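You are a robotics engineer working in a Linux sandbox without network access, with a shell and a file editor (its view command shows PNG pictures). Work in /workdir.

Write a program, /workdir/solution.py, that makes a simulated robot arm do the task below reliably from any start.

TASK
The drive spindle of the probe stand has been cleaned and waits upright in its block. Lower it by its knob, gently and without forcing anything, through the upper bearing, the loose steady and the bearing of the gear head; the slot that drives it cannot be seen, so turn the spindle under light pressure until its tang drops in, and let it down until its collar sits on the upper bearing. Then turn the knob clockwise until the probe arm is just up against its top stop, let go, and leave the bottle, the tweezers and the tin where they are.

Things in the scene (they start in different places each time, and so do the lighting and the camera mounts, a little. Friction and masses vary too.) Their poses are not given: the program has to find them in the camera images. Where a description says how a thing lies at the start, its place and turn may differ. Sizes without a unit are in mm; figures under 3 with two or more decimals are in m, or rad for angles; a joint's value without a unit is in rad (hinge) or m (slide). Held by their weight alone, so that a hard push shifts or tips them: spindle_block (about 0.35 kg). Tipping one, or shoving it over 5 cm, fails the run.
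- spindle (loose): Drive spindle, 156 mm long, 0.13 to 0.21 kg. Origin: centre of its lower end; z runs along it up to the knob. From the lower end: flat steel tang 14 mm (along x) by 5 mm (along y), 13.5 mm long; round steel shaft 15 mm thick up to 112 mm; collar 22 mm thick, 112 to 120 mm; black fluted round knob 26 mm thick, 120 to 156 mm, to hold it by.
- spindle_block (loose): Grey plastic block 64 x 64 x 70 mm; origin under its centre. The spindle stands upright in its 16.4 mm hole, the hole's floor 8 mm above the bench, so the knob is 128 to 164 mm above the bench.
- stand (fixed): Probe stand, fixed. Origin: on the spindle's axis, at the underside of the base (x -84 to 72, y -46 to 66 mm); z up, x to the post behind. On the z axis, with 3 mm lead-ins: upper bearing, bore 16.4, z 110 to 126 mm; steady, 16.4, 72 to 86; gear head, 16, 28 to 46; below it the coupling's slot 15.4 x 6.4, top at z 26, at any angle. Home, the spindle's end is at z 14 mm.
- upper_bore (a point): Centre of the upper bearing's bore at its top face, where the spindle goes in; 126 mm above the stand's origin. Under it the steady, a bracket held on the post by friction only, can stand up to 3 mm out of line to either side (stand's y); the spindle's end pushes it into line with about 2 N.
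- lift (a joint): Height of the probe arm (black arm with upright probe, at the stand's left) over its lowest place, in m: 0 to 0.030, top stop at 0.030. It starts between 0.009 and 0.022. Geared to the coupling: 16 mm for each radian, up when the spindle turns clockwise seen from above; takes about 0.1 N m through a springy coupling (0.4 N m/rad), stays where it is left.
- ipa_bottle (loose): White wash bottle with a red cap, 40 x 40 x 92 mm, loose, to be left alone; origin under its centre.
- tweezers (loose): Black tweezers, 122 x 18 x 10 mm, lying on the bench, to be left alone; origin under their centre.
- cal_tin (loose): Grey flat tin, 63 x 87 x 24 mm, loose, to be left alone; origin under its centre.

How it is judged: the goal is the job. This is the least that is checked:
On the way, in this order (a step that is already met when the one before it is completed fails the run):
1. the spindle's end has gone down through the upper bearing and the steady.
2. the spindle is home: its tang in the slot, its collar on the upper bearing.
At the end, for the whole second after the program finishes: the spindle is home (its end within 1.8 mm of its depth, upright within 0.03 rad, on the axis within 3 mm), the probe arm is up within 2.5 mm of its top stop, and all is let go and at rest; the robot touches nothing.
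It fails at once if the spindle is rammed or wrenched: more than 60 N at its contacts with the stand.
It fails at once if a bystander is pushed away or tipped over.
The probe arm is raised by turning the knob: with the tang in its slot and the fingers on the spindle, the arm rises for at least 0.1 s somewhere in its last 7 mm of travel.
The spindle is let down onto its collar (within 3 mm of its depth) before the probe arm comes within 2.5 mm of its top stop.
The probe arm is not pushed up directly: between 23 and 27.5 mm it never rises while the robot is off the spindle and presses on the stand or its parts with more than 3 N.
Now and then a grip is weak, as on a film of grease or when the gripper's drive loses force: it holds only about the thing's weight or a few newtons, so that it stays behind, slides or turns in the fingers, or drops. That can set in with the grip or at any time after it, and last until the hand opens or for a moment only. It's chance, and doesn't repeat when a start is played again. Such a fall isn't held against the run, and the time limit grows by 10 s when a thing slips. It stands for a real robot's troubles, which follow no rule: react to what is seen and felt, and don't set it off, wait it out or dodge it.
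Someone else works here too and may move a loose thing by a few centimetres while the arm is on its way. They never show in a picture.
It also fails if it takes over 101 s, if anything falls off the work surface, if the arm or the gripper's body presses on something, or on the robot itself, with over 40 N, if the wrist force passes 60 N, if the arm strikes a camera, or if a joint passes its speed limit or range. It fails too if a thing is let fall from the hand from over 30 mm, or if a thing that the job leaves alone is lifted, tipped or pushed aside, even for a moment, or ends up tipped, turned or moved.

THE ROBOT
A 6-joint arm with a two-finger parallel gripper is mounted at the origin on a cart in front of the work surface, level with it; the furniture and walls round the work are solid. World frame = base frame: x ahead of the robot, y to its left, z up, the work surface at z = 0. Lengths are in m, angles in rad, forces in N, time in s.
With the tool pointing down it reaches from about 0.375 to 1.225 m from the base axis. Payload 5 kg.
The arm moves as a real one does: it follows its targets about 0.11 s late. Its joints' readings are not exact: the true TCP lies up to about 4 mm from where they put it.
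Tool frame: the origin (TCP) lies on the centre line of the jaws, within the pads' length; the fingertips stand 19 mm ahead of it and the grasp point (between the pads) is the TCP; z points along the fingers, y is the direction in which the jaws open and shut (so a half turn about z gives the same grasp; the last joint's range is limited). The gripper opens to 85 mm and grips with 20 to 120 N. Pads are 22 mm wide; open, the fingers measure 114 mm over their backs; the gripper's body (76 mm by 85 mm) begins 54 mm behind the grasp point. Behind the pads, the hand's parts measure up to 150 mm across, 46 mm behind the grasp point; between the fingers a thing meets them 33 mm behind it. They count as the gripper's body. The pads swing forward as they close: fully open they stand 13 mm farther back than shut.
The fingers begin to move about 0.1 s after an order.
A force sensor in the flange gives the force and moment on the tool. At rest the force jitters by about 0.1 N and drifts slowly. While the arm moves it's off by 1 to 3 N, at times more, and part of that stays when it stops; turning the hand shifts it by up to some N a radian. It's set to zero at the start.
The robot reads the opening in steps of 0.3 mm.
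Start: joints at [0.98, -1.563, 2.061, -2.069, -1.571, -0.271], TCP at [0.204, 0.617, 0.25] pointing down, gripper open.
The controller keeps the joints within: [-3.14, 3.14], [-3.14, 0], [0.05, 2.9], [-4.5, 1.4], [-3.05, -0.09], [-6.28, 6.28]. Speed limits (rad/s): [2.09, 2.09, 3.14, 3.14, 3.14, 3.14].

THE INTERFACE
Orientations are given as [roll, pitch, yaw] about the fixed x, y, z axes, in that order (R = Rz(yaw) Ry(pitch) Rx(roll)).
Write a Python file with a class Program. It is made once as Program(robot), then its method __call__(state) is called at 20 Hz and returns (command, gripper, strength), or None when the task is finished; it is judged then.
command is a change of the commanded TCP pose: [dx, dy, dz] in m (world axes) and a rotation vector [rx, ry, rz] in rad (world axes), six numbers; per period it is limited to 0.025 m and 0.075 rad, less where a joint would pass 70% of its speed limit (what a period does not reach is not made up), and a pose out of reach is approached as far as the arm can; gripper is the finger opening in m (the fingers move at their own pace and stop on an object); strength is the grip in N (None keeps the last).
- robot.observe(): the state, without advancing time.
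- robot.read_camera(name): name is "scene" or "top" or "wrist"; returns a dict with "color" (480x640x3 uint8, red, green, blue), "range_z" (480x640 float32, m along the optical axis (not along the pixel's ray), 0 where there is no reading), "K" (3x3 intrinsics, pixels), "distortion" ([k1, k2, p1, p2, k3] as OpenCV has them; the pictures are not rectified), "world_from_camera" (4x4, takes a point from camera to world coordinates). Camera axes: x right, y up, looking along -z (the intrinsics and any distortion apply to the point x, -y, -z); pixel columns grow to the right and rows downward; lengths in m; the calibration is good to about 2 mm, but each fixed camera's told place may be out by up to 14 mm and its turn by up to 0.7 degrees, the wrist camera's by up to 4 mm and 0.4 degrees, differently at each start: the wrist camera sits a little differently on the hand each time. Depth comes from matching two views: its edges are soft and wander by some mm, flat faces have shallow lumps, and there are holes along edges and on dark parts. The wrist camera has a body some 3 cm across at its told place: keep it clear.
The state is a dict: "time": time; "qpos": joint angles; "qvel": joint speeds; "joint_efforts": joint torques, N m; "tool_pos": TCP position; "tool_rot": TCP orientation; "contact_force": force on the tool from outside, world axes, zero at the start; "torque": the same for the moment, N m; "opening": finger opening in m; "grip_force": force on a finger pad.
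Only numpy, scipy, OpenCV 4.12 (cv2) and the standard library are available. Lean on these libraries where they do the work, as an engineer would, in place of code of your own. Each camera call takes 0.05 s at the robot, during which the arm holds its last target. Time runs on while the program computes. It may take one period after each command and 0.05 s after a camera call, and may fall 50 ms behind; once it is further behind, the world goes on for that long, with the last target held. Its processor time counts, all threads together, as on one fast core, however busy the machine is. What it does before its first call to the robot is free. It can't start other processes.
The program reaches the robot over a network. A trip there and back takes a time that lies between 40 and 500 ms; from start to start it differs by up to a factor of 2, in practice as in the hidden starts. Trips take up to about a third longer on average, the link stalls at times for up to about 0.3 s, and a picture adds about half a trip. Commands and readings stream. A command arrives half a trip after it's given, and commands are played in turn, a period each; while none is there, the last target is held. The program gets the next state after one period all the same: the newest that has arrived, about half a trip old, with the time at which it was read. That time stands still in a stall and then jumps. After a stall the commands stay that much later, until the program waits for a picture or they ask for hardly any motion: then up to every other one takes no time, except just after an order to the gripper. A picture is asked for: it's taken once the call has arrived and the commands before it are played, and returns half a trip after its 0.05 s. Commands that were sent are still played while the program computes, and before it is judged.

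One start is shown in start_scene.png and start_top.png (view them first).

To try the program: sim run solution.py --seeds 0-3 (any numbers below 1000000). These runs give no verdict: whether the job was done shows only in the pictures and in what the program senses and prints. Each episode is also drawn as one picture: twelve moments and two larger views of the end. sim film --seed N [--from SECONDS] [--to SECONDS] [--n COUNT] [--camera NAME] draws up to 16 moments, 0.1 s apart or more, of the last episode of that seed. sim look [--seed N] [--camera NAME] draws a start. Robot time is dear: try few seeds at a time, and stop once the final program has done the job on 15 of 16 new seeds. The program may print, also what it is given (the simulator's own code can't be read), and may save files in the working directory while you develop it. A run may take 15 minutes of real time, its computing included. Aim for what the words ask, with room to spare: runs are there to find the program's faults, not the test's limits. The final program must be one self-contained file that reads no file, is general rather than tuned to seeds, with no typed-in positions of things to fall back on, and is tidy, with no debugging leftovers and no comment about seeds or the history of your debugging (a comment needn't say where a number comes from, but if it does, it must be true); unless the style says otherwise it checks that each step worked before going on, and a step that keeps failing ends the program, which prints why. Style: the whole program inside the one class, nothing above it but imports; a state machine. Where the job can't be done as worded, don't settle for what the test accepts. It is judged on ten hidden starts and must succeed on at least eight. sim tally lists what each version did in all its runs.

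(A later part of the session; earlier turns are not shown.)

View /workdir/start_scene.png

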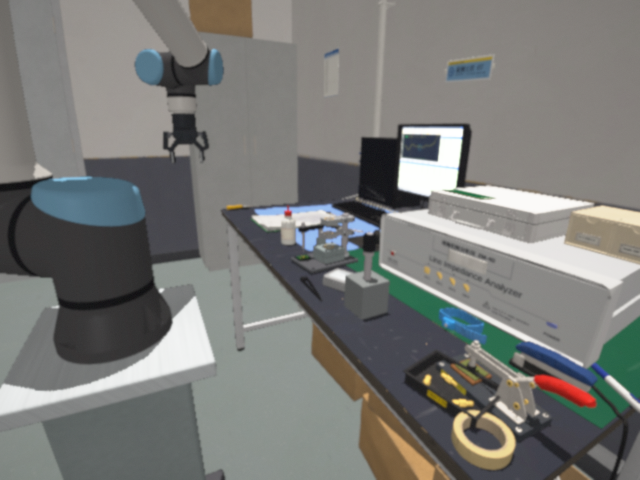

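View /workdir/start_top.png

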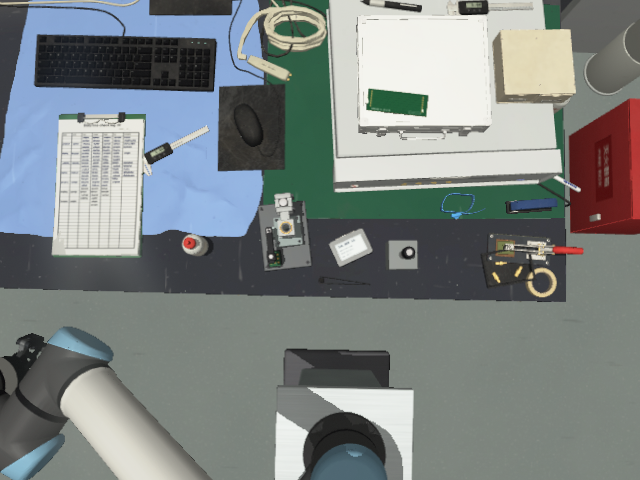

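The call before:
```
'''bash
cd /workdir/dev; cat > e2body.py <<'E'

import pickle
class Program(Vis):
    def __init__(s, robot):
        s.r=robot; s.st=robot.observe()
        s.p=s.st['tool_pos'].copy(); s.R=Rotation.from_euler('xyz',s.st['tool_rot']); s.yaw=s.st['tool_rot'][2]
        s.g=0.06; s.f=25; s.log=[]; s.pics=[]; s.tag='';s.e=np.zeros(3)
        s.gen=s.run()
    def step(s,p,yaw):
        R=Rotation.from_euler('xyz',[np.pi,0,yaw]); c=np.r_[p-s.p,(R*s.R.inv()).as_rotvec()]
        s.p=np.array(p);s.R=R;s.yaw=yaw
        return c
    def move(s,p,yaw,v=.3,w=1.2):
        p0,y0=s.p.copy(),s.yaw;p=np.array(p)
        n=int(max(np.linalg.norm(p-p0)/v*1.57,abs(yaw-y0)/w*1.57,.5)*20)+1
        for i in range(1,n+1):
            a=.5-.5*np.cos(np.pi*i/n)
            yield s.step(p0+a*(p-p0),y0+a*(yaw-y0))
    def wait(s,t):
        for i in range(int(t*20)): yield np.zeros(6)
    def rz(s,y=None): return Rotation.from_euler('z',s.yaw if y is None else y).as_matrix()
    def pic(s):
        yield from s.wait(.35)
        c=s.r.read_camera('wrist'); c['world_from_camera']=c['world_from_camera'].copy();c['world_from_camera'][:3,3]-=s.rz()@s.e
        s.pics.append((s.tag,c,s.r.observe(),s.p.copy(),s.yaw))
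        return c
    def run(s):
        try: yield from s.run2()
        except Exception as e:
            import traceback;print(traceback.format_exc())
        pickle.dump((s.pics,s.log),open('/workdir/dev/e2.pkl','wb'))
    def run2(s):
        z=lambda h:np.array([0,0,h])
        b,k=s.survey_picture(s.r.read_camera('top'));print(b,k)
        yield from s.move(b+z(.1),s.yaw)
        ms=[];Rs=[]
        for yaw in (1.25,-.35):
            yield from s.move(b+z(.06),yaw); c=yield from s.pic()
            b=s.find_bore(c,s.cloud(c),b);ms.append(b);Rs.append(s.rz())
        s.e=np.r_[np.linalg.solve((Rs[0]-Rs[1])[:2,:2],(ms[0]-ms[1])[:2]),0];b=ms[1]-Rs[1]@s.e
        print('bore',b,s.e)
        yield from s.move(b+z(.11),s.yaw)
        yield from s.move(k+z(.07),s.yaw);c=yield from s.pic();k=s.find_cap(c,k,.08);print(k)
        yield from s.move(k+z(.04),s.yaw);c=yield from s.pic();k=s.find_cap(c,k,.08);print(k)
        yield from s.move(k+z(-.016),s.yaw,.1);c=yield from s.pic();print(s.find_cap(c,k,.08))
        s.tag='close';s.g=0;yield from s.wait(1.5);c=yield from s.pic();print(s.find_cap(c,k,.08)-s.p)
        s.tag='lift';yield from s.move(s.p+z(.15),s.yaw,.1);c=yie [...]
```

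View /workdir/m.png

```text
seed 2: ran (65.08 s)
  peaks (forces smoothed over 0.04 s; joint_speed as a share of its limit): {'wrist_N': 8.38, 'joint_speed': 0.38}
  printed:
    [0.53469864 0.18398133 0.126     ] [ 0.47642612 -0.21153007  0.164     ]
    bore [0.52160776 0.18362769 0.12938364] [-0.00165322  0.00034603  0.        ]
    [ 0.46912931 -0.21214292  0.1656645 ]
    [ 0.4692076  -0.21243623  0.16545317]
    [ 0.46951021 -0.21271289  0.16532683]
    [ 5.17738797e-04 -9.12954745e-06  1.58651539e-02]
    [0.00031265 0.00014386 0.015491  ]
    [3.18834944e-04 3.61657113e-05 1.55190160e-02]
    touch 0.10064999999999956
    1.4649999999999976
    seat 0.11319999999999904
    [9.25117473e-05 6.73559699e-05 4.36630780e-02]
    [0.00025646 0.000122   0.04415569]
seed 2 drawn, picture: /workdir/pics/film_3_2.png
1 run
close 12.88 y-0.35 -0.35 z149.45 [0.   0.01 0.  ] [-3.5 -1.5  0.3] [ 0.034 -0.033 -0.035] 60.1 0.0
close 12.98 y-0.35 -0.35 z149.45 [ 0.01 -0.    0.01] [-3.6 -1.5 -0. ] [ 0.026 -0.04  -0.04 ] 60.1 0.0
close 13.08 y-0.35 -0.35 z149.45 [0.01 0.01 0.  ] [-3.2 -1.6 -0.1] [ 0.026 -0.032 -0.039] 50.6 0.0
close 13.18 y-0.35 -0.35 z149.45 [ 0.01  0.   -0.  ] [-3.6 -1.3  0.1] [ 0.03  -0.044 -0.038] 35.6 0.0
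close 13.27 y-0.35 -0.35 z149.45 [ 0.06 -0.02  0.05] [-3.  -0.3  3.2] [ 0.347 -0.161 -0.039] 25.3 25.9
close 13.38 y-0.35 -0.35 z149.45 [ 0.08 -0.03  0.09] [-3.7 -0.9  2.2] [ 0.268 -0.05  -0.038] 25.3 25.9
close 13.47 y-0.35 -0.35 z149.45 [ 0.09 -0.03  0.1 ] [-3.2 -0.7  1.9] [ 0.267 -0.064 -0.038] 25.3 25.9
close 13.58 y-0.35 -0.35 z149.45 [ 0.09 -0.04  0.1 ] [-3.6 -1.   2.2] [ 0.272 -0.059 -0.037] 25.3 25.9
close 13.68 y-0.35 -0.35 z149.45 [ 0.08 -0.03  0.1 ] [-3.8 -0.6  2.2] [ 0.269 -0.059 -0.041] 25.3 25.9
close 13.77 y-0.35 -0.35 z149.45 [ 0.08 -0.03  0.1 ] [-3.4 -0.5  1.8] [ 0.271 -0.056 -0.035] 25.3 25.9
close 13.88 y-0.35 -0.35 z149.45 [ 0.08 -0.03  0.09] [-3.4 -0.5  2. ] [ 0.271 -0.055 -0.029] 25.3 25.9
close 13.98 y-0.35 -0.35 z149.45 [ 0.08 -0.03  0.1 ] [-3.5 -0.8  1.9] [ 0.268 -0.066 -0.035] 25.3 25.9
close 14.08 y-0.35 -0.35 z149.45 [ 0.07 -0.03  0.08] [-3.7 -0.6  2.1] [ 0.269 -0.056 -0.036] 25.3 25.9
close 14.18 y-0.35 -0.35 z149.45 [ 0.08 -0.03  0.09] [-3.6 -0.6  1.9] [ 0.269 -0.057 -0.04 ] 25.3 25.9
close 14.28 y-0.35 -0.35 z149.45 [ 0.08 -0.03  0.1 ] [-3.4 -0.7  2.1] [ 0.265 -0.053 -0.039] 25.3 25.9
close 14.38 y-0.35 -0.35 z149.45 [ 0.09 -0.03  0.1 ] [-3.6 -0.9  2.3] [ 0.268 -0.062 -0.039] 25.3 25.9
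close 14.48 y-0.35 -0.35 z149.45 [ 0.09 -0.03  0.1 ] [-3.7 -0.5  2.2] [ 0.271 -0.06  -0.033] 25.3 25.9
close 14.58 y-0.35 -0.35 z149.45 [ 0.08 -0.03  0.1 ] [-3.5 -0.7  1.9] [ 0.266 -0.06  -0.038] 25.3 25.9
lift 15.03 y-0.35 -0.35 z150.89 [ 0.08 -0.03 -1.34] [-3.3 -0.8  2.2] [ 0.269 -0.056 -0.039] 25.3 25.9
lift 15.23 y-0.35 -0.35 z157.19 [-0.11  0.12 -6.82] [-3.5 -1.3 -1.4] [ 0.037 -0.025 -0.039] 25.3 25.5
lift 15.43 y-0.35 -0.35 z168.07 [ -0.11   0.11 -12.35] [-3.5 -1.3 -1.6] [ 0.041 -0.044 -0.034] 25.3 25.5
lift 15.63 y-0.35 -0.35 z182.79 [ -0.1    0.1  -17.05] [-3.8 -1.  -2. ] [ 0.038 -0.046 -0.041] 25.3 25.5
lift 15.83 y-0.35 -0.35 z200.35 [ -0.09   0.09 -20.6 ] [-3.6 -0.8 -1.5] [ 0.044 -0.039 -0.042] 25.3 25.5
lift 16.03 y-0.35 -0.35 z219.55 [ -0.06   0.07 -22.74] [-3.4 -2.1 -1.7] [ 0.029 -0.039 -0.048] 25.3 25.5
lift 16.23 y-0.35 -0.35 z239.08 [ -0.04   0.05 -24.14] [-3.5 -1.8 -1.8] [ 0.044 -0.042 -0.033] 25.3 25.5
lift 16.43 y-0.35 -0.35 z257.62 [ -0.03   0.03 -22.35] [-3.4 -1.2 -2.1] [ 0.034 -0.051 -0.049] 25.3 25.5
lift 16.62 y-0.35 -0.35 z273.90 [ -0.02   0.04 -20.61] [-3.8 -0.6 -2.4] [ 0.044 -0.042 -0.044] 25.3 25.5
lift 16.79 y-0.35 -0.35 z286.81 [ -0.02   0.03 -19.28] [-3.8 -1.8 -2.2] [ 0.039 -0.043 -0.04 ] 25.3 25.5
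lift 17.02 y-0.35 -0.35 z295.47 [  0.07  -0.05 -12.88] [-2.9 -1.2 -1.6] [ 0.035 -0.046 -0.038] 25.3 25.5
lift 17.23 y-0.35 -0.35 z299.29 [-0.06  0.08 -9.16] [-3.2 -0.6 -2.2] [ 0.046 -0.044 -0.048] 25.3 25.5
lift 17.43 y-0.35 -0.35 z299.45 [-0.03  0.04 -2.41] [-3.6 -1.4 -2.2] [ 0.049 -0.043 -0.046] 25.3 25.5
lift 17.63 y-0.35 -0.35 z299.45 [-0.02  0.03 -0.2 ] [-3.5 -1.5 -2.2] [ 0.052 -0.039 -0.041] 25.3 25.5
carry 18.05 y-0.35 -0.35 z299.35 [-0.57 -3.82 -0.04] [-3.3 -1.2 -2.1] [ 0.034 -0.042 -0.039] 25.3 25.5
carry 18.27 y-0.35 -0.35 z299.06 [ -1.71 -12.46   0.17] [-3.7 -1.5 -1.5] [-0.01  -0.026 -0.035] 25.3 25.5
carry 18.47 y-0.35 -0.35 z298.58 [ -2.92 -21.75   0.41] [-3.2 -1.3 -0.7] [-0.013 -0.036 -0.04 ] 25.3 25.5
carry 18.66 y-0.35 -0.35 z297.93 [ -4.09 -30.74   0.64] [-3.4 -2.4 -1.1] [-0.007 -0.025 -0.032] 25.3 25.5
carry 18.87 y-0.35 -0.35 z297.15 [ -4.86 -36.83   0.8 ] [-2.7 -1.9 -2.1] [-0.008 -0.033 -0.035] 25.3 25.5
carry 18.97 y-0.35 -0.35 z296.26 [ -7.62 -57.76   1.33] [-3.3 -0.9 -2.3] [ 0.006 -0.021 -0.039] 25.3 25.5
carry 19.27 y-0.35 -0.35 z295.29 [ -8.59 -64.43   1.52] [-3.9 -4.5 -1.3] [-0.304  0.012 -0.039] 25.3 25.5
carry 19.47 y-0.35 -0.35 z294.29 [-10.01 -76.19   1.8 ] [-3.2 -1.9 -1. ] [ 0.001 -0.024 -0.035] 25.3 25.5
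carry 19.67 y-0.35 -0.35 z293.30 [-10.18 -77.58   1.84] [-2.8 -2.4 -1.5] [ 0.032 -0.027 -0.038] 25.3 25.5
carry 19.86 y-0.35 -0.35 z292.35 [-10.14 -77.38   1.78] [-4.5 -2.3 -2.3] [ 0.036 -0.036 -0.035] 25.3 25.5
carry 20.06 y-0.35 -0.35 z291.48 [ -9.51 -72.47   1.71] [-3.9 -1.4 -0.9] [ 0.045 -0.036 -0.045] 25.3 25.5
carry 20.27 y-0.35 -0.35 z290.73 [ -8.31 -63.19   1.49] [-3.3 -0.4 -2.2] [ 0.053 -0.034 -0.046] 25.3 25.5
carry 20.47 y-0.35 -0.35 z290.12 [ -6.99 -53.01   1.23] [-3.9 -0.6 -1.1] [ 0.062 -0.03  -0.034] 25.3 25.5
carry 20.66 y-0.35 -0.35 z289.69 [ -5.55 -41.82   0.94] [-3.1 -0.6 -0.9] [ 0.076 -0.025 -0.036] 25.3 25.5
carry 20.87 y-0.35 -0.35 z289.44 [ -3.59 -26.8    0.54] [-3.8 -2.8 -1.7] [ 0.084 -0.038 -0.036] 25.3 25.5
carry 21.07 y-0.35 -0.35 z289.38 [ -1.68 -12.06   0.22] [-3.6 -0.6 -1.2] [ 0.074 -0.035 -0.037] 25.3 25.5
carry 21.27 y-0.35 -0.35 z289.38 [-0.43 -2.5  -0.09] [-4.  -1.1 -1.8] [ 0.085 -0.032 -0.038] 25.3 25.5
ins 21.73 y-0.35 -0.35 z288.15 [-0.07  0.01  1.09] [-3.2 -1.5 -2. ] [ 0.026 -0.029 -0.035] 25.3 25.5
ins 21.93 y-0.35 -0.35 z280.52 [0.12 0.03 7.89] [-3.3 -1.6 -1.2] [ 0.029 -0.028 -0.039] 25.3 25.5
ins 22.12 y-0.35 -0.35 z274.18 [0.11 0.01 7.79] [-3.4 -1.2 -0.5] [ 0.015 -0.025 -0.046] 25.3 25.5
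ins 22.32 y-0.35 -0.35 z273.86 [-0.11 -0.01  1.47] [-3.5 -1.2 -1.5] [ 0.019 -0.015 -0.038] 25.3 25.5
ins 22.52 y-0.35 -0.35 z273.86 [-0.12 -0.01 -0.13] [-3.6 -1.8 -1.2] [ 0.022 -0.021 -0.039] 25.3 25.5
ins 22.73 y-0.35 -0.35 z273.36 [-0.09 -0.    0.35] [-3.8 -1.4 -1.1] [ 0.023 -0.021 -0.037] 25.3 25.5
ins 22.93 y-0.35 -0.35 z271.36 [-0.07  0.    2.14] [-3.6 -1.7 -1.3] [ 0.022 -0.027 -0.042] 25.3 25.5
ins 23.12 y-0.35 -0.35 z269.36 [-0.09  0.    2.31] [-4.1 -1.5 -0.3] [ 0.023 -0.026 -0.046] 25.3 25.5
ins 23.32 y-0.35 -0.35 z267.36 [-0.1   0.    2.31] [-3.6 -1.2 -1.2] [ 0.019 -0.023 -0.041] 25.3 25.5
ins 23.52 y-0.35 -0.35 z265.36 [-0.1   0.01  2.31] [-4.  -1.5 -0.8] [ 0.016 -0.025 -0.045] 25.3 25.5
ins 23.72 y-0.35 -0.35 z263.36 [-0.1   0.    2.39] [-3.8 -1.3 -0.7] [ 0.024 -0.026 -0.041] 25.3 25.5
ins 23.93 y-0.35 -0.35 z261.36 [-0.09 -0.    2.32] [-4.  -1.6 -1. ] [ 0.012 -0.013 -0.041] 25.3 25.5
ins 24.12 y-0.35 -0.35 z259.36 [-0.09  0.    2.31] [-2.8 -1.  -0.6] [ 0.015 -0.018 -0.039] 25.3 25.5
ins 24.32 y-0.35 -0.35 z257.36 [-0.1  0.   2.4] [-3.5 -1.7 -1.3] [ 0.022 -0.021 -0.044] 25.3 25.5
ins 24.52 y-0.35 -0.35 z255.36 [-0.1  -0.    2.31] [-3.7 -1.7 -1.1] [ 0.023 -0.023 -0.042] 25.3 25.5
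ins 24.73 y-0.35 -0.35 z253.36 [-0.09  0.    2.32] [-3.5 -1.5 -1.2] [ 0.025 -0.024 -0.038] 25.3 25.5
ins 24.93 y-0.35 -0.35 z251.36 [-0.1   0.    2.32] [-3.3 -1.2 -1. ] [ 0.021 -0.016 -0.037] 25.3 25.5
ins 25.06 y-0.35 -0.35 z249.36 [-0.1  -0.    2.99] [-3.6 -1.4 -1.3] [ 0.015 -0.025 -0.043] 25.3 25.5
ins 25.32 y-0.35 -0.35 z247.36 [-0.11  0.    2.85] [-3.5 -1.2 -1.6] [ 0.027 -0.022 -0.039] 25.3 25.5
ins 25.52 y-0.35 -0.35 z245.36 [-0.1  -0.    3.15] [-3.7 -1.2 -0.7] [ 0.016 -0.02  -0.041] 25.3 25.5
ins 25.73 y-0.35 -0.35 z243.36 [-0.1  -0.01  3.15] [-3.8 -1.3 -1. ] [ 0.021 -0.027 -0.043] 25.3 25.5
ins 25.93 y-0.35 -0.35 z241.36 [-0.1  -0.    3.15] [-2.9 -1.3 -0.9] [ 0.022 -0.021 -0.037] 25.3 25.5
ins 26.11 y-0.35 -0.35 z239.36 [-0.1   0.    3.32] [-3.5 -1.7 -1. ] [ 0.025 -0.018 -0.038] 25.3 25.5
ins 26.32 y-0.35 -0.35 z237.36 [-0.11  0.    3.15] [-4.1 -1.2 -1.1] [ 0.025 -0.022 -0.041] 25.3 25.5
ins 26.52 y-0.35 -0.35 z235.36 [-0.11  0.    3.15] [-3.5 -1.5 -1.3] [ 0.033 -0.026 -0.042] 25.3 25.5
ins 26.73 y-0.35 -0.35 z233.36 [-0.1  -0.    3.16] [-4.4 -1.9 -1.5] [ 0.025 -0.024 -0.04 ] 25.3 25.5
ins 26.93 y-0.35 -0.35 z231.36 [-0.1   0.    3.15] [-4.2 -1.5 -1.1] [ 0.025 -0.015 -0.035] 25.3 25.5
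ins 27.12 y-0.35 -0.35 z229.36 [-0.11  0.    3.14] [-3.7 -1.2 -1.6] [ 0.028 -0.026 -0.039] 25.3 25.5
ins 27.32 y-0.35 -0.35 z227.36 [-0.1  -0.01  3.16] [-3.9 -1.4 -1.1] [ 0.027 -0.014 -0.043] 25.3 25.5
ins 27.52 y-0.35 -0.35 z225.36 [-0.1   0.01  3.16] [-3.6 -1.9 -1.2] [ 0.02  -0.02  -0.039] 25.3 25.5
ins 27.73 y-0.35 -0.35 z223.36 [-0.1  -0.    3.15] [-3.6 -1.1 -0.7] [ 0.021 -0.02  -0.036] 25.3 25.5
ins 27.92 y-0.35 -0.35 z221.36 [-0.1   0.    3.24] [-3.8 -1.3 -1.2] [ 0.018 -0.024 -0.044] 25.3 25.5
ins 28.11 y-0.35 -0.35 z219.36 [-0.1   0.    3.33] [-3.6 -1.1 -0.7] [ 0.026 -0.018 -0.042] 25.3 25.5
ins 28.32 y-0.35 -0.35 z217.36 [-0.11 -0.    3.15] [-3.7 -1.7 -0.8] [ 0.02  -0.025 -0.037] 25.3 25.5
ins 28.52 y-0.35 -0.35 z215.36 [-0.1  -0.    3.16] [-3.3 -1.4 -1.1] [ 0.023 -0.024 -0.041] 25.3 25.5
ins 28.73 y-0.35 -0.35 z213.36 [-0.1  -0.    3.16] [-2.8 -1.4 -0.8] [ 0.018 -0.02  -0.036] 25.3 25.5
ins 28.92 y-0.35 -0.35 z211.36 [-0.1  -0.    3.24] [-3.6 -1.2 -1. ] [ 0.022 -0.019 -0.036] 25.3 25.5
ins 29.12 y-0.35 -0.35 z209.36 [-0.11 -0.    3.16] [-3.3 -1.6 -1.3] [ 0.024 -0.02  -0.042] 25.3 25.5
ins 29.32 y-0.35 -0.35 z207.36 [-0.1   0.    3.16] [-3.4 -1.4 -1.7] [ 0.025 -0.024 -0.042] 25.3 25.5
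ins 29.52 y-0.35 -0.35 z205.36 [-0.1  -0.    3.24] [-3.7 -1.3 -1.1] [ 0.017 -0.021 -0.045] 25.3 25.5
ins 29.73 y-0.35 -0.35 z203.36 [-0.11 -0.    3.16] [-3.9 -1.  -0.5] [ 0.021 -0.018 -0.039] 25.3 25.5
ins 29.92 y-0.35 -0.35 z201.36 [-0.1  -0.    3.25] [-4.  -1.6 -1.9] [ 0.018 -0.027 -0.043] 25.3 25.5
ins 30.11 y-0.35 -0.35 z199.36 [-0.11  0.    3.33] [-3.7 -1.6 -1.3] [ 0.02  -0.02  -0.038] 25.3 25.5
ins 30.32 y-0.35 -0.35 z197.36 [-0.11 -0.    3.16] [-3.  -1.4 -0.9] [ 0.014 -0.018 -0.045] 25.3 25.5
ins 30.52 y-0.35 -0.35 z195.36 [-0.11 -0.    3.16] [-4.1 -1.1 -1.6] [ 0.022 -0.024 -0.042] 25.3 25.5
ins 30.63 y-0.35 -0.35 z193.36 [-0.1  -0.    4.08] [-4.4 -1.3 -1.3] [ 0.019 -0.027 -0.04 ] 25.3 25.5
ins 30.93 y-0.35 -0.35 z191.36 [-0.12 -0.    3.24] [-3.7 -1.6 -1.3] [ 0.021 -0.017 -0.035] 25.3 25.5
ins 31.12 y-0.35 -0.35 z189.36 [-0.1  -0.    4.12] [-3.7 -1.7 -1.5] [ 0.026 -0.02  -0.037] 25.3 25.5
ins 31.32 y-0.35 -0.35 z187.36 [-0.11 -0.    4.25] [-3.3 -2.  -1.1] [ 0.018 -0.019 -0.032] 25.3 25.5
ins 31.52 y-0.35 -0.35 z185.36 [-0.11 -0.01  4.24] [-3.  -1.4 -1.4] [ 0.023 -0.031 -0.041] 25.3 25.5
ins 31.72 y-0.35 -0.35 z183.36 [-0.11 -0.    4.25] [-3.5 -1.1 -1.2] [ 0.017 -0.018 -0.041] 25.3 25.5
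ins 31.92 y-0.35 -0.35 z181.36 [-0.1  -0.    4.26] [-3.4 -1.1 -1.3] [ 0.025 -0.022 -0.041] 25.3 25.5
ins 32.12 y-0.35 -0.35 z179.36 [-0.12  0.    4.16] [-3.7 -1.6 -1.5] [ 0.017 -0.028 -0.044] 25.3 25.5
ins 32.33 y-0.35 -0.35 z177.36 [-0.11  0.    4.16] [-3.2 -0.8 -0.9] [ 0.032 -0.021 -0.041] 25.3 25.5
ins 32.48 y-0.35 -0.35 z175.36 [-0.11  0.    4.66] [-3.8 -1.2 -0.9] [ 0.018 -0.022 -0.042] 25.3 25.5
ins 32.72 y-0.35 -0.35 z173.81 [-0.11 -0.    3.8 ] [-3.8 -1.1 -1.2] [ 0.019 -0.024 -0.041] 25.3 25.5
ins 32.92 y-0.35 -0.35 z173.61 [-0.11  0.    1.91] [-3.5 -1.6 -0.9] [ 0.018 -0.027 -0.045] 25.3 25.5
ins 33.12 y-0.35 -0.35 z173.41 [-0.13 -0.    0.42] [-3.8 -1.2 -1.4] [ 0.021 -0.024 -0.042] 25.3 25.5
ins 33.32 y-0.35 -0.35 z173.21 [-0.12  0.    0.13] [-3.9 -1.  -1.4] [ 0.019 -0.021 -0.047] 25.3 25.5
ins 33.52 y-0.35 -0.35 z173.01 [-0.11 -0.01  0.12] [-4.  -1.3 -1.2] [ 0.018 -0.027 -0.043] 25.3 25.5
ins 33.72 y-0.35 -0.35 z172.81 [-0.11 -0.01  0.13] [-4.  -1.2 -1. ] [ 0.025 -0.019 -0.045] 25.3 25.5
ins 33.92 y-0.35 -0.35 z172.61 [-0.11 -0.    0.12] [-3.9 -1.2 -1.2] [ 0.024 -0.025 -0.034] 25.3 25.5
ins 34.12 y-0.35 -0.35 z172.41 [-0.11 -0.    0.12] [-3.6 -1.3 -0.7] [ 0.02  -0.032 -0.039] 25.3 25.5
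ins 34.33 y-0.35 -0.35 z172.21 [-0.11  0.    0.12] [-3.5 -1.2 -1.2] [ 0.024 -0.029 -0.04 ] 25.3 25.5
ins 34.47 y-0.35 -0.35 z172.01 [-0.1  -0.    0.19] [-3.3 -1.2 -1.2] [ 0.026 -0.019 -0.031] 25.3 25.5
ins 34.72 y-0.35 -0.35 z171.81 [-0.1   0.    0.16] [-3.7 -1.5 -1.4] [ 0.028 -0.024 -0.046] 25.3 25.5
ins 34.92 y-0.35 -0.35 z171.61 [-0.11  0.01  0.11] [-3.7 -1.3 -1.3] [ 0.028 -0.025 -0.036] 25.3 25.5
ins 35.12 y-0.35 -0.35 z171.41 [-0.12 -0.    0.11] [-3.9 -1.3 -1.6] [ 0.03  -0.019 -0.039] 25.3 25.5
ins 35.31 y-0.35 -0.35 z171.21 [-0.11 -0.    0.13] [-3.5 -1.5 -1.1] [ 0.021 -0.02  -0.038] 25.3 25.5
ins 35.52 y-0.35 -0.35 z171.01 [-0.12  0.    0.11] [-3.8 -1.1 -1.3] [ 0.023 -0.017 -0.037] 25.3 25.5
ins 35.73 y-0.35 -0.35 z170.81 [-0.11 -0.    0.11] [-3.5 -1.6 -1.5] [ 0.023 -0.028 -0.042] 25.3 25.5
ins 35.92 y-0.35 -0.35 z170.61 [-0.11 -0.    0.11] [-3.4 -1.6 -1.3] [ 0.022 -0.016 -0.034] 25.3 25.5
ins 36.12 y-0.35 -0.35 z170.41 [-0.11  0.    0.12] [-3.4 -1.3 -1.4] [ 0.025 -0.029 -0.038] 25.3 25.5
ins 36.33 y-0.35 -0.35 z170.21 [-0.1  -0.    0.11] [-3.7 -1.  -1.3] [ 0.018 -0.026 -0.042] 25.3 25.5
ins 36.52 y-0.35 -0.35 z170.01 [-0.11 -0.01  0.12] [-3.8 -1.4 -1.5] [ 0.025 -0.018 -0.041] 25.3 25.5
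ins 36.73 y-0.35 -0.35 z169.81 [-0.04 -0.01  0.19] [-4.  -1.7  0.3] [-0.029  0.04  -0.048] 25.3 25.7
ins 36.92 y-0.35 -0.35 z169.61 [ 0.08 -0.01  0.33] [-4.  -1.6  2.5] [-0.062  0.134 -0.039] 25.3 25.8
ins 37.12 y-0.35 -0.35 z169.41 [ 0.19 -0.02  0.46] [-3.9 -1.2  4.2] [-0.111  0.221 -0.039] 25.3 26.0
ins 37.33 y-0.35 -0.35 z169.21 [ 0.31 -0.01  0.6 ] [-4.4 -1.5  6.3] [-0.152  0.313 -0.044] 25.3 26.2
hold 37.42 y-0.35 -0.35 z169.21 [ 0.37 -0.02  0.57] [-4.5 -1.4  7.3] [-0.178  0.371 -0.037] 25.3 26.3
hold 37.51 y-0.35 -0.35 z169.21 [ 0.41 -0.02  0.54] [-4.7 -1.7  8. ] [-0.192  0.407 -0.041] 25.3 26.4
hold 37.59 y-0.35 -0.35 z169.21 [ 0.44 -0.01  0.53] [-4.6 -1.8  8.3] [-0.198  0.421 -0.041] 25.3 26.4
hold 37.59 y-0.35 -0.35 z169.21 [ 0.44 -0.01  0.53] [-4.6 -1.8  8.3] [-0.198  0.421 -0.041] 25.3 26.4
hold 37.83 y-0.35 -0.35 z169.21 [ 0.45 -0.03  0.53] [-4.4 -1.5  8.4] [-0.2    0.43  -0.042] 25.3 26.4
hold 37.92 y-0.35 -0.35 z169.21 [ 0.46 -0.02  0.54] [-4.5 -2.3  8.5] [-0.202  0.439 -0.038] 25.3 26.4
hold 38.02 y-0.35 -0.35 z169.21 [ 0.46 -0.02  0.53] [-4.7 -2.1  8.5] [-0.194  0.432 -0.043] 25.3 26.4
hold 38.12 y-0.35 -0.35 z169.21 [ 0.45 -0.02  0.54] [-4.8 -1.9  8.4] [-0.204  0.435 -0.046] 25.3 26.4
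hold 38.23 y-0.35 -0.35 z169.21 [ 0.46 -0.02  0.54] [-4.7 -1.7  8.7] [-0.194  0.429 -0.04 ] 25.3 26.4
hold 38.32 y-0.35 -0.35 z169.21 [ 0.44 -0.01  0.53] [-4.9 -1.6  8.6] [-0.206  0.433 -0.038] 25.3 26.4
hold 38.42 y-0.35 -0.35 z169.31 [ 0.45 -0.01  0.43] [-4.4 -1.6  8.6] [-0.202  0.426 -0.047] 25.3 26.4
hold 38.52 y-0.35 -0.35 z169.31 [ 0.45 -0.02  0.44] [-4.4 -1.7  8.2] [-0.196  0.421 -0.048] 25.3 26.4
hold 38.62 y-0.35 -0.35 z169.31 [ 0.41 -0.02  0.46] [-4.2 -1.7  7.4] [-0.152  0.387 -0.04 ] 25.3 26.4
hold 38.72 y-0.35 -0.35 z169.31 [ 0.39 -0.    0.46] [-4.5 -1.8  7.4] [-0.144  0.369 -0.041] 25.3 26.4
hold 38.83 y-0.35 -0.35 z169.31 [ 0.4  -0.01  0.46] [-4.7 -1.6  7.6] [-0.144  0.372 -0.044] 25.3 26.4
hold 38.92 y-0.35 -0.35 z169.41 [ 0.4  -0.01  0.37] [-4.4 -1.3  7.5] [-0.146  0.369 -0.054] 25.3 26.4
hold 39.02 y-0.35 -0.35 z169.41 [ 0.4  -0.01  0.37] [-4.2 -1.7  7.5] [-0.146  0.373 -0.046] 25.3 26.4
hold 39.11 y-0.35 -0.35 z169.41 [ 0.37 -0.01  0.38] [-4.3 -1.6  6.8] [-0.129  0.35  -0.038] 25.3 26.3
hold 39.23 y-0.35 -0.35 z169.41 [ 0.34 -0.    0.4 ] [-4.6 -1.3  6.4] [-0.104  0.314 -0.044] 25.3 26.3
hold 39.33 y-0.35 -0.35 z169.41 [ 0.34 -0.01  0.4 ] [-4.2 -1.6  6.2] [-0.095  0.316 -0.034] 25.3 26.2
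hold 39.42 y-0.35 -0.35 z169.41 [ 0.34 -0.    0.41] [-4.4 -1.5  6.5] [-0.106  0.318 -0.045] 25.3 26.2
search 39.52 y-0.32 -0.35 z169.41 [ 0.34 -0.    0.4 ] [-4.7 -1.6  6.6] [-0.097  0.319 -0.042] 25.3 26.2
search 39.73 y-0.26 -0.33 z169.41 [0.34 0.02 0.4 ] [-4.  -1.3  6. ] [-0.057  0.288 -0.045] 25.3 26.2
search 39.92 y-0.20 -0.28 z169.41 [0.36 0.03 0.41] [-4.2 -1.2  5.4] [ 0.044  0.106 -0.052] 25.3 26.2
search 40.12 y-0.14 -0.21 z169.41 [0.36 0.03 0.41] [-3.5 -1.5  5.5] [ 0.047  0.031 -0.049] 25.3 26.2
search 40.33 y-0.08 -0.15 z169.41 [0.37 0.03 0.42] [-2.9 -1.   5.4] [ 0.05  -0.009 -0.05 ] 25.3 26.1
search 40.52 y-0.02 -0.09 z169.41 [0.37 0.03 0.41] [-3.9 -1.3  5.6] [ 0.042 -0.015 -0.051] 25.3 26.1
search 40.72 y0.04 -0.04 z169.41 [0.37 0.03 0.42] [-2.8 -1.4  5.8] [ 0.049 -0.03  -0.049] 25.3 26.1
search 40.92 y0.10 0.03 z169.41 [0.37 0.03 0.42] [-2.1 -0.9  5.3] [ 0.047 -0.022 -0.045] 25.3 26.1
search 41.12 y0.16 0.09 z169.41 [0.37 0.03 0.41] [-2.3 -1.3  5.5] [ 0.042 -0.028 -0.043] 25.3 26.1
search 41.33 y0.22 0.15 z169.41 [0.37 0.03 0.42] [-2.3 -1.2  5.3] [ 0.047 -0.026 -0.051] 25.3 26.1
search 41.52 y0.28 0.20 z169.41 [0.37 0.03 0.41] [-2.1 -2.3  5.4] [ 0.045 -0.028 -0.041] 25.3 26.1
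search 41.73 y0.34 0.27 z169.41 [0.37 0.02 0.42] [-2.5 -1.4  5.9] [ 0.044 -0.032 -0.05 ] 25.3 26.1
search 41.92 y0.40 0.33 z169.41 [0.36 0.03 0.41] [-2.  -0.7  5.4] [ 0.048 -0.025 -0.048] 25.3 26.1
search 42.12 y0.46 0.39 z169.41 [0.36 0.03 0.4 ] [-2.1 -1.2  5.7] [ 0.066  0.002 -0.036] 25.3 26.1
search 42.33 y0.52 0.45 z169.41 [0.35 0.04 0.41] [-1.7 -1.6  6.3] [ 0.081  0.026 -0.045] 25.3 26.1
search 42.52 y0.58 0.51 z169.41 [0.35 0.03 0.41] [-1.4 -1.2  5.7] [ 0.099  0.049 -0.035] 25.3 26.2
search 42.72 y0.64 0.56 z169.41 [0.34 0.05 0.41] [-2.1 -1.   5.5] [ 0.129  0.074 -0.043] 25.3 26.2
search 42.92 y0.70 0.63 z169.41 [0.33 0.04 0.4 ] [-1.5 -1.   5.7] [ 0.155  0.104 -0.033] 25.3 26.2
search 43.12 y0.76 0.69 z169.41 [0.32 0.05 0.39] [-1.6 -0.8  6.6] [ 0.173  0.131 -0.041] 25.3 26.2
search 43.33 y0.82 0.75 z169.41 [0.32 0.04 0.39] [-1.6 -0.5  5.8] [ 0.205  0.154 -0.024] 25.3 26.2
search 43.52 y0.88 0.81 z169.41 [0.31 0.05 0.38] [-1.  -0.1  6.1] [ 0.223  0.182 -0.028] 25.3 26.2
search 43.73 y0.94 0.87 z169.41 [0.29 0.05 0.37] [-1.4  0.   6. ] [ 0.242  0.206 -0.024] 25.3 26.2
search 43.80 y1.00 0.89 z169.41 [0.28 0.06 0.37] [-0.7  0.4  5.5] [ 0.239  0.211 -0.027] 25.3 26.2
search 44.12 y1.06 0.96 z169.41 [0.27 0.05 0.35] [-0.7 -0.6  5.4] [ 0.251  0.231 -0.028] 25.3 26.2
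search 44.33 y1.12 1.01 z169.41 [0.26 0.05 0.35] [-1.3  0.6  5.1] [ 0.255  0.248 -0.02 ] 25.3 26.2
search 44.51 y1.18 1.06 z169.41 [0.24 0.05 0.33] [-1.1 -0.   5.3] [ 0.257  0.261 -0.021] 25.3 26.2
search 44.73 y1.24 1.13 z169.41 [0.22 0.05 0.31] [-1.1  0.6  4.7] [ 0.253  0.252 -0.01 ] 25.3 26.1
search 44.91 y1.30 1.18 z169.41 [0.2  0.04 0.28] [-1.3 -0.3  4.3] [ 0.245  0.234 -0.014] 25.3 26.1
search 45.12 y1.36 1.24 z169.41 [0.16 0.04 0.24] [-0.8  1.1  4. ] [ 0.22   0.195 -0.007] 25.3 26.1
search 45.32 y1.42 1.30 z169.41 [0.12 0.03 0.19] [-0.6  1.   2.4] [ 0.204  0.119 -0.011] 25.3 25.9
found 45.49 y1.46 1.36 z169.41 [0.06 0.02 0.11] [-0.2  0.6  0.5] [ 0.191 -0.026 -0.001] 25.3 25.8
found 45.62 y1.46 1.40 z169.41 [-0.07  0.03 -0.04] [-0.3  0.2 -0.8] [0.217 0.023 0.011] 25.3 25.5
found 45.73 y1.46 1.43 z169.41 [-0.12  0.03 -0.11] [ 0.3  0.5 -1.8] [0.237 0.01  0.001] 25.3 25.5
found 45.83 y1.46 1.45 z169.41 [-0.11  0.04 -0.11] [-0.4  1.1 -1.1] [0.238 0.001 0.016] 25.3 25.5
found 45.92 y1.46 1.46 z169.41 [-0.12  0.04 -0.13] [-0.1  1.1 -1.6] [ 0.238 -0.007  0.017] 25.3 25.5
found 46.02 y1.46 1.46 z169.41 [-0.11  0.04 -0.12] [-0.2  1.4 -1.1] [ 0.241 -0.003  0.002] 25.3 25.5
found 46.12 y1.46 1.46 z169.41 [-0.11  0.04 -0.12] [-0.1  1.3 -1.3] [0.238 0.002 0.006] 25.3 25.5
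found 46.23 y1.46 1.46 z169.41 [-0.11  0.04 -0.12] [ 0.3  1.7 -1.5] [ 0.237 -0.002  0.004] 25.3 25.5
found 46.33 y1.46 1.47 z169.41 [-0.11  0.04 -0.12] [ 0.2  0.9 -1.3] [ 0.242 -0.001  0.008] 25.3 25.5
found 46.42 y1.46 1.47 z169.41 [-0.11  0.04 -0.13] [ 0.4  1.1 -1.3] [0.245 0.005 0.004] 25.3 25.5
seat 46.52 y1.46 1.47 z169.26 [-0.11  0.04  0.03] [ 0.3  1.4 -1.7] [0.241 0.    0.007] 25.3 25.5
seat 46.73 y1.46 1.47 z168.66 [-0.1   0.03  0.55] [ 0.   1.3 -1.3] [ 0.226 -0.021  0.014] 25.3 25.5
seat 46.92 y1.46 1.47 z168.06 [-0.1   0.03  0.61] [ 0.5  0.7 -1.1] [ 0.228 -0.02   0.002] 25.3 25.5
seat 47.12 y1.46 1.47 z167.46 [-0.09  0.04  0.64] [ 0.3  1.1 -1.3] [ 0.231 -0.022 -0.001] 25.3 25.5
seat 47.33 y1.46 1.47 z166.86 [-0.1   0.03  0.61] [ 0.5  0.6 -1.1] [ 0.221 -0.017  0.006] 25.3 25.5
seat 47.52 y1.46 1.47 z166.26 [-0.09  0.04  0.61] [-0.1  0.9 -0.9] [ 0.225 -0.012  0.003] 25.3 25.5
seat 47.73 y1.46 1.47 z165.66 [-0.1   0.04  0.61] [ 0.4  0.8 -0.5] [ 0.224 -0.006  0.002] 25.3 25.5
seat 47.92 y1.46 1.47 z165.06 [-0.11  0.03  0.6 ] [-0.1  1.3 -1. ] [ 0.213 -0.005  0.01 ] 25.3 25.5
seat 48.12 y1.46 1.47 z164.46 [-0.1   0.03  0.61] [ 0.6  0.7 -0.8] [ 0.225 -0.008  0.012] 25.3 25.5
seat 48.33 y1.46 1.47 z163.86 [-0.11  0.03  0.63] [ 0.4  1.1 -0.9] [ 0.215 -0.     0.004] 25.3 25.5
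seat 48.52 y1.46 1.47 z163.26 [-0.11  0.03  0.63] [ 0.8  0.8 -0.5] [0.218 0.001 0.005] 25.3 25.5
seat 48.72 y1.46 1.47 z162.66 [-0.11  0.04  0.66] [ 1.   1.  -0.9] [0.212 0.003 0.003] 25.3 25.5
seat 48.92 y1.46 1.47 z162.06 [-0.11  0.04  0.63] [ 0.1  1.  -1.6] [0.214 0.008 0.011] 25.3 25.5
seat 49.12 y1.46 1.47 z161.46 [-0.1   0.04  0.66] [ 0.3  1.3 -1.2] [0.21  0.012 0.015] 25.3 25.5
seat 49.33 y1.46 1.47 z160.86 [-0.11  0.03  0.63] [ 0.3  0.5 -1.4] [0.21  0.017 0.004] 25.3 25.5
seat 49.52 y1.46 1.47 z160.26 [-0.11  0.03  0.63] [ 0.4  0.7 -1.5] [0.211 0.015 0.005] 25.3 25.5
seat 49.72 y1.46 1.47 z159.76 [-0.11  0.03  0.55] [ 0.6  0.9 -1.2] [0.208 0.019 0.008] 25.3 25.5
seat 49.92 y1.46 1.47 z159.56 [-0.11  0.03  0.19] [ 0.4  1.2 -1. ] [0.201 0.014 0.011] 25.3 25.5
seat 50.12 y1.46 1.47 z159.36 [-0.12  0.04  0.13] [ 0.3  0.9 -1.3] [0.205 0.015 0.016] 25.3 25.5
seat 50.33 y1.46 1.47 z159.16 [-0.12  0.04  0.13] [ 0.   1.4 -1.2] [0.2   0.02  0.011] 25.3 25.5
seat 50.52 y1.46 1.47 z158.96 [-0.11  0.03  0.14] [ 0.4  1.3 -1.3] [0.2   0.021 0.006] 25.3 25.5
seat 50.73 y1.46 1.47 z158.76 [-0.11  0.03  0.13] [ 0.4  0.7 -0.9] [0.205 0.013 0.016] 25.3 25.5
seat 50.91 y1.46 1.47 z158.56 [-0.11  0.03  0.15] [ 0.5  1.2 -1. ] [0.2   0.012 0.009] 25.3 25.5
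seat 51.12 y1.46 1.47 z158.36 [-0.11  0.03  0.14] [ 0.3  1.1 -1. ] [0.203 0.023 0.008] 25.3 25.5
seat 51.33 y1.46 1.47 z158.16 [-0.12  0.03  0.13] [ 0.1  1.2 -1. ] [0.196 0.021 0.018] 25.3 25.5
seat 51.52 y1.46 1.47 z157.96 [-0.12  0.03  0.12] [ 0.5  1.1 -1. ] [0.2   0.018 0.013] 25.3 25.5
seat 51.72 y1.46 1.47 z157.76 [-0.09  0.03  0.16] [ 0.2  0.9 -0.5] [0.191 0.075 0.009] 25.3 25.5
seat 51.92 y1.46 1.47 z157.56 [-0.05  0.03  0.2 ] [ 0.2  1.5 -0.2] [ 0.211 -0.042  0.005] 25.3 25.5
seat 52.12 y1.46 1.47 z157.36 [0.01 0.04 0.25] [0.9 1.4 0.6] [ 0.224 -0.084  0.017] 25.3 25.6
seat 52.32 y1.46 1.47 z157.16 [0.07 0.04 0.33] [0.2 1.2 1.3] [ 0.239 -0.018  0.014] 25.3 25.8
seat 52.52 y1.46 1.47 z156.96 [0.13 0.05 0.41] [0.1 1.3 3.2] [0.243 0.145 0.007] 25.3 25.9
seat 52.72 y1.46 1.47 z156.76 [0.2  0.04 0.49] [-1.1  1.2  5.2] [0.24  0.422 0.018] 25.3 26.2
seat 52.92 y1.46 1.47 z157.16 [ 0.25  0.06 -0.01] [-2.1  1.3  7.7] [0.222 0.78  0.014] 25.3 26.4
seat 53.12 y1.46 1.47 z157.16 [0.2  0.05 0.13] [0.5 0.8 2.1] [0.261 0.02  0.015] 25.3 25.9
turn 53.58 y1.43 1.47 z157.16 [0.18 0.05 0.17] [0.7 1.6 2.1] [ 0.286 -0.096  0.016] 25.3 25.9
turn 53.76 y1.37 1.45 z157.16 [0.18 0.05 0.17] [1.1 1.2 2.7] [0.244 0.089 0.028] 25.3 25.9
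turn 53.98 y1.31 1.39 z157.16 [0.16 0.04 0.16] [-0.5  0.2  3.1] [0.228 0.214 0.035] 25.3 26.0
turn 54.17 y1.25 1.33 z157.16 [0.17 0.04 0.17] [-0.4  0.8  2.9] [0.238 0.191 0.046] 25.3 26.0
turn 54.38 y1.19 1.27 z157.16 [0.17 0.04 0.17] [-0.   0.3  2.9] [0.244 0.168 0.062] 25.3 26.0
turn 54.58 y1.13 1.21 z157.16 [0.16 0.04 0.16] [-0.  -0.2  2.5] [0.258 0.15  0.084] 25.3 26.0
turn 54.77 y1.08 1.15 z157.16 [0.17 0.05 0.17] [-0.8  0.3  2.2] [0.265 0.139 0.097] 25.3 26.0
turn 54.97 y1.02 1.09 z157.16 [0.18 0.05 0.18] [-0.9  0.3  2.6] [0.278 0.113 0.085] 25.3 26.0
turn 55.17 y0.96 1.03 z157.16 [0.18 0.05 0.17] [-0.2 -0.2  2.6] [0.301 0.072 0.089] 25.3 26.0
turn 55.38 y0.90 0.97 z157.16 [0.19 0.05 0.18] [ 0.2 -0.7  2.2] [0.322 0.035 0.09 ] 25.3 26.0
turn 55.58 y0.84 0.91 z157.16 [0.19 0.06 0.17] [ 0.8 -0.5  1.9] [0.327 0.003 0.101] 25.3 26.0
turn 55.77 y0.78 0.85 z157.16 [0.2  0.05 0.19] [0.3 0.3 2.5] [ 0.33  -0.032  0.084] 25.3 26.0
turn 55.98 y0.72 0.79 z157.16 [0.2  0.05 0.18] [-0.9 -0.4  2.2] [ 0.345 -0.072  0.084] 25.3 26.0
turn 56.17 y0.66 0.73 z157.16 [0.2  0.05 0.18] [ 0.1 -0.2  2.5] [ 0.35  -0.088  0.087] 25.3 26.0
turn 56.37 y0.60 0.67 z157.16 [0.21 0.05 0.19] [ 0.1 -0.6  2.1] [ 0.361 -0.112  0.076] 25.3 25.9
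turn 56.58 y0.54 0.61 z157.16 [0.21 0.05 0.19] [-0.8  0.1  2.5] [ 0.365 -0.141  0.079] 25.3 25.9
turn 56.77 y0.48 0.55 z157.16 [0.21 0.05 0.19] [-0.5 -1.4  1.8] [ 0.386 -0.161  0.074] 25.3 25.9
turn 56.98 y0.42 0.49 z157.16 [0.22 0.05 0.19] [ 0.2 -0.5  1.8] [ 0.373 -0.212  0.083] 25.3 25.9
turn 57.17 y0.36 0.43 z157.16 [0.22 0.05 0.19] [-0.4 -0.9  1.4] [ 0.384 -0.235  0.076] 25.3 25.9
turn 57.38 y0.30 0.37 z157.16 [0.23 0.04 0.19] [-0.1 -0.7  1.9] [ 0.383 -0.257  0.089] 25.3 25.9
turn 57.58 y0.23 0.31 z157.16 [0.23 0.04 0.2 ] [-0.5 -0.4  2.1] [ 0.365 -0.287  0.107] 25.3 25.9
turn 57.77 y0.17 0.25 z157.16 [0.24 0.03 0.2 ] [-0.9 -0.5  1.8] [ 0.331 -0.303  0.126] 25.3 25.8
turn 57.98 y0.11 0.19 z157.16 [0.23 0.03 0.2 ] [-1.9 -0.9  1.5] [ 0.305 -0.335  0.14 ] 25.3 25.8
turn 58.17 y0.05 0.13 z157.16 [0.23 0.03 0.2 ] [-0.5 -0.9  0.7] [ 0.278 -0.344  0.173] 25.3 25.8
turn 58.36 y-0.01 0.09 z157.16 [0.24 0.01 0.19] [-1.1 -0.5  1.7] [ 0.242 -0.367  0.182] 25.3 25.8
turn 58.57 y-0.07 0.03 z157.16 [0.24 0.01 0.2 ] [-0.7 -0.7  1.7] [ 0.195 -0.386  0.203] 25.3 25.8
turn 58.77 y-0.13 -0.03 z157.16 [ 0.24 -0.    0.19] [-2.  -0.7  1.2] [ 0.165 -0.394  0.218] 25.3 25.8
turn 58.98 y-0.19 -0.09 z157.16 [ 0.24 -0.    0.2 ] [-1.4 -0.7  0.6] [ 0.131 -0.4    0.246] 25.3 25.8
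turn 59.17 y-0.25 -0.15 z157.16 [ 0.24 -0.01  0.19] [-1.8 -1.   0.9] [ 0.075 -0.407  0.357] 25.3 25.8
turn 59.38 y-0.25 -0.21 z157.16 [0.23 0.   0.19] [-2.5 -1.8  1.3] [ 0.06  -0.283  0.616] 25.3 25.7
back 59.86 y-0.23 -0.24 z157.16 [0.15 0.05 0.16] [-2.3 -1.3  2.1] [ 0.113 -0.094  0.67 ] 25.3 25.8
back 60.06 y-0.17 -0.23 z157.16 [0.15 0.06 0.16] [-3.2 -0.4  1.9] [ 0.212 -0.052  0.538] 25.3 25.8
back 60.26 y-0.11 -0.18 z157.16 [0.15 0.07 0.17] [-3.6 -1.2  1.8] [ 0.278 -0.006  0.292] 25.3 25.9
back 60.46 y-0.05 -0.12 z157.16 [0.15 0.07 0.17] [-2.4 -0.1  2.8] [ 0.295 -0.019  0.213] 25.3 25.9
back 60.65 y0.01 -0.06 z157.16 [0.15 0.07 0.17] [-1.8 -0.2  2.5] [ 0.281 -0.021  0.192] 25.3 25.9
back 60.85 y0.07 -0.00 z157.16 [0.15 0.07 0.18] [-2.4 -0.7  2.1] [ 0.295 -0.034  0.169] 25.3 25.9
back 61.06 y0.13 0.06 z157.16 [0.15 0.08 0.17] [-2.5 -1.2  2.1] [ 0.326 -0.022  0.153] 25.3 25.9
back 61.24 y0.19 0.11 z157.16 [0.14 0.08 0.17] [-1.9 -0.6  2.3] [0.318 0.002 0.137] 25.3 25.9
open 61.44 y0.20 0.17 z157.16 [0.14 0.06 0.17] [-1.9 -1.2  2.4] [0.319 0.012 0.117] 25.3 25.9
open 61.65 y0.20 0.20 z157.16 [0.01 0.   0.02] [-2.2 -1.8  0.4] [ 0.032 -0.017 -0.032] 39.7 0.0
open 61.86 y0.20 0.20 z157.16 [ 0.01 -0.    0.  ] [-2.6 -1.2 -0. ] [ 0.029 -0.014 -0.039] 50.0 0.0
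open 62.05 y0.20 0.20 z157.16 [0. 0. 0.] [-2.5 -1.5  0.2] [ 0.026 -0.019 -0.036] 50.0 0.0
open 62.24 y0.20 0.21 z157.16 [0.01 0.01 0.01] [-2.4 -1.4 -0. ] [ 0.027 -0.024 -0.041] 50.0 0.0
open 62.45 y0.20 0.21 z161.38 [ 0.01  0.   -4.2 ] [-2.5 -1.8  0.6] [ 0.028 -0.016 -0.035] 50.0 0.0
open 62.66 y0.20 0.20 z177.29 [ -0.11  -0.01 -17.49] [-2.7 -1.7 -1.4] [ 0.027 -0.019 -0.034] 50.0 0.0
open 62.86 y0.20 0.20 z196.05 [ -0.05  -0.01 -22.84] [-1.6 -1.2 -1.6] [ 0.035 -0.02  -0.033] 50.0 0.0
open 63.06 y0.20 0.21 z206.68 [  0.07   0.01 -14.82] [-1.4 -0.7  0.4] [ 0.031 -0.021 -0.027] 50.0 0.0
open 63.25 y0.20 0.21 z207.16 [ 0.15  0.01 -2.63] [-2.5 -1.4  0.4] [ 0.034 -0.014 -0.03 ] 50.0 0.0
open 63.45 y0.20 0.21 z207.16 [ 0.08  0.01 -0.02] [-1.9 -1.5 -0.2] [ 0.036 -0.009 -0.032] 50.0 0.0
```

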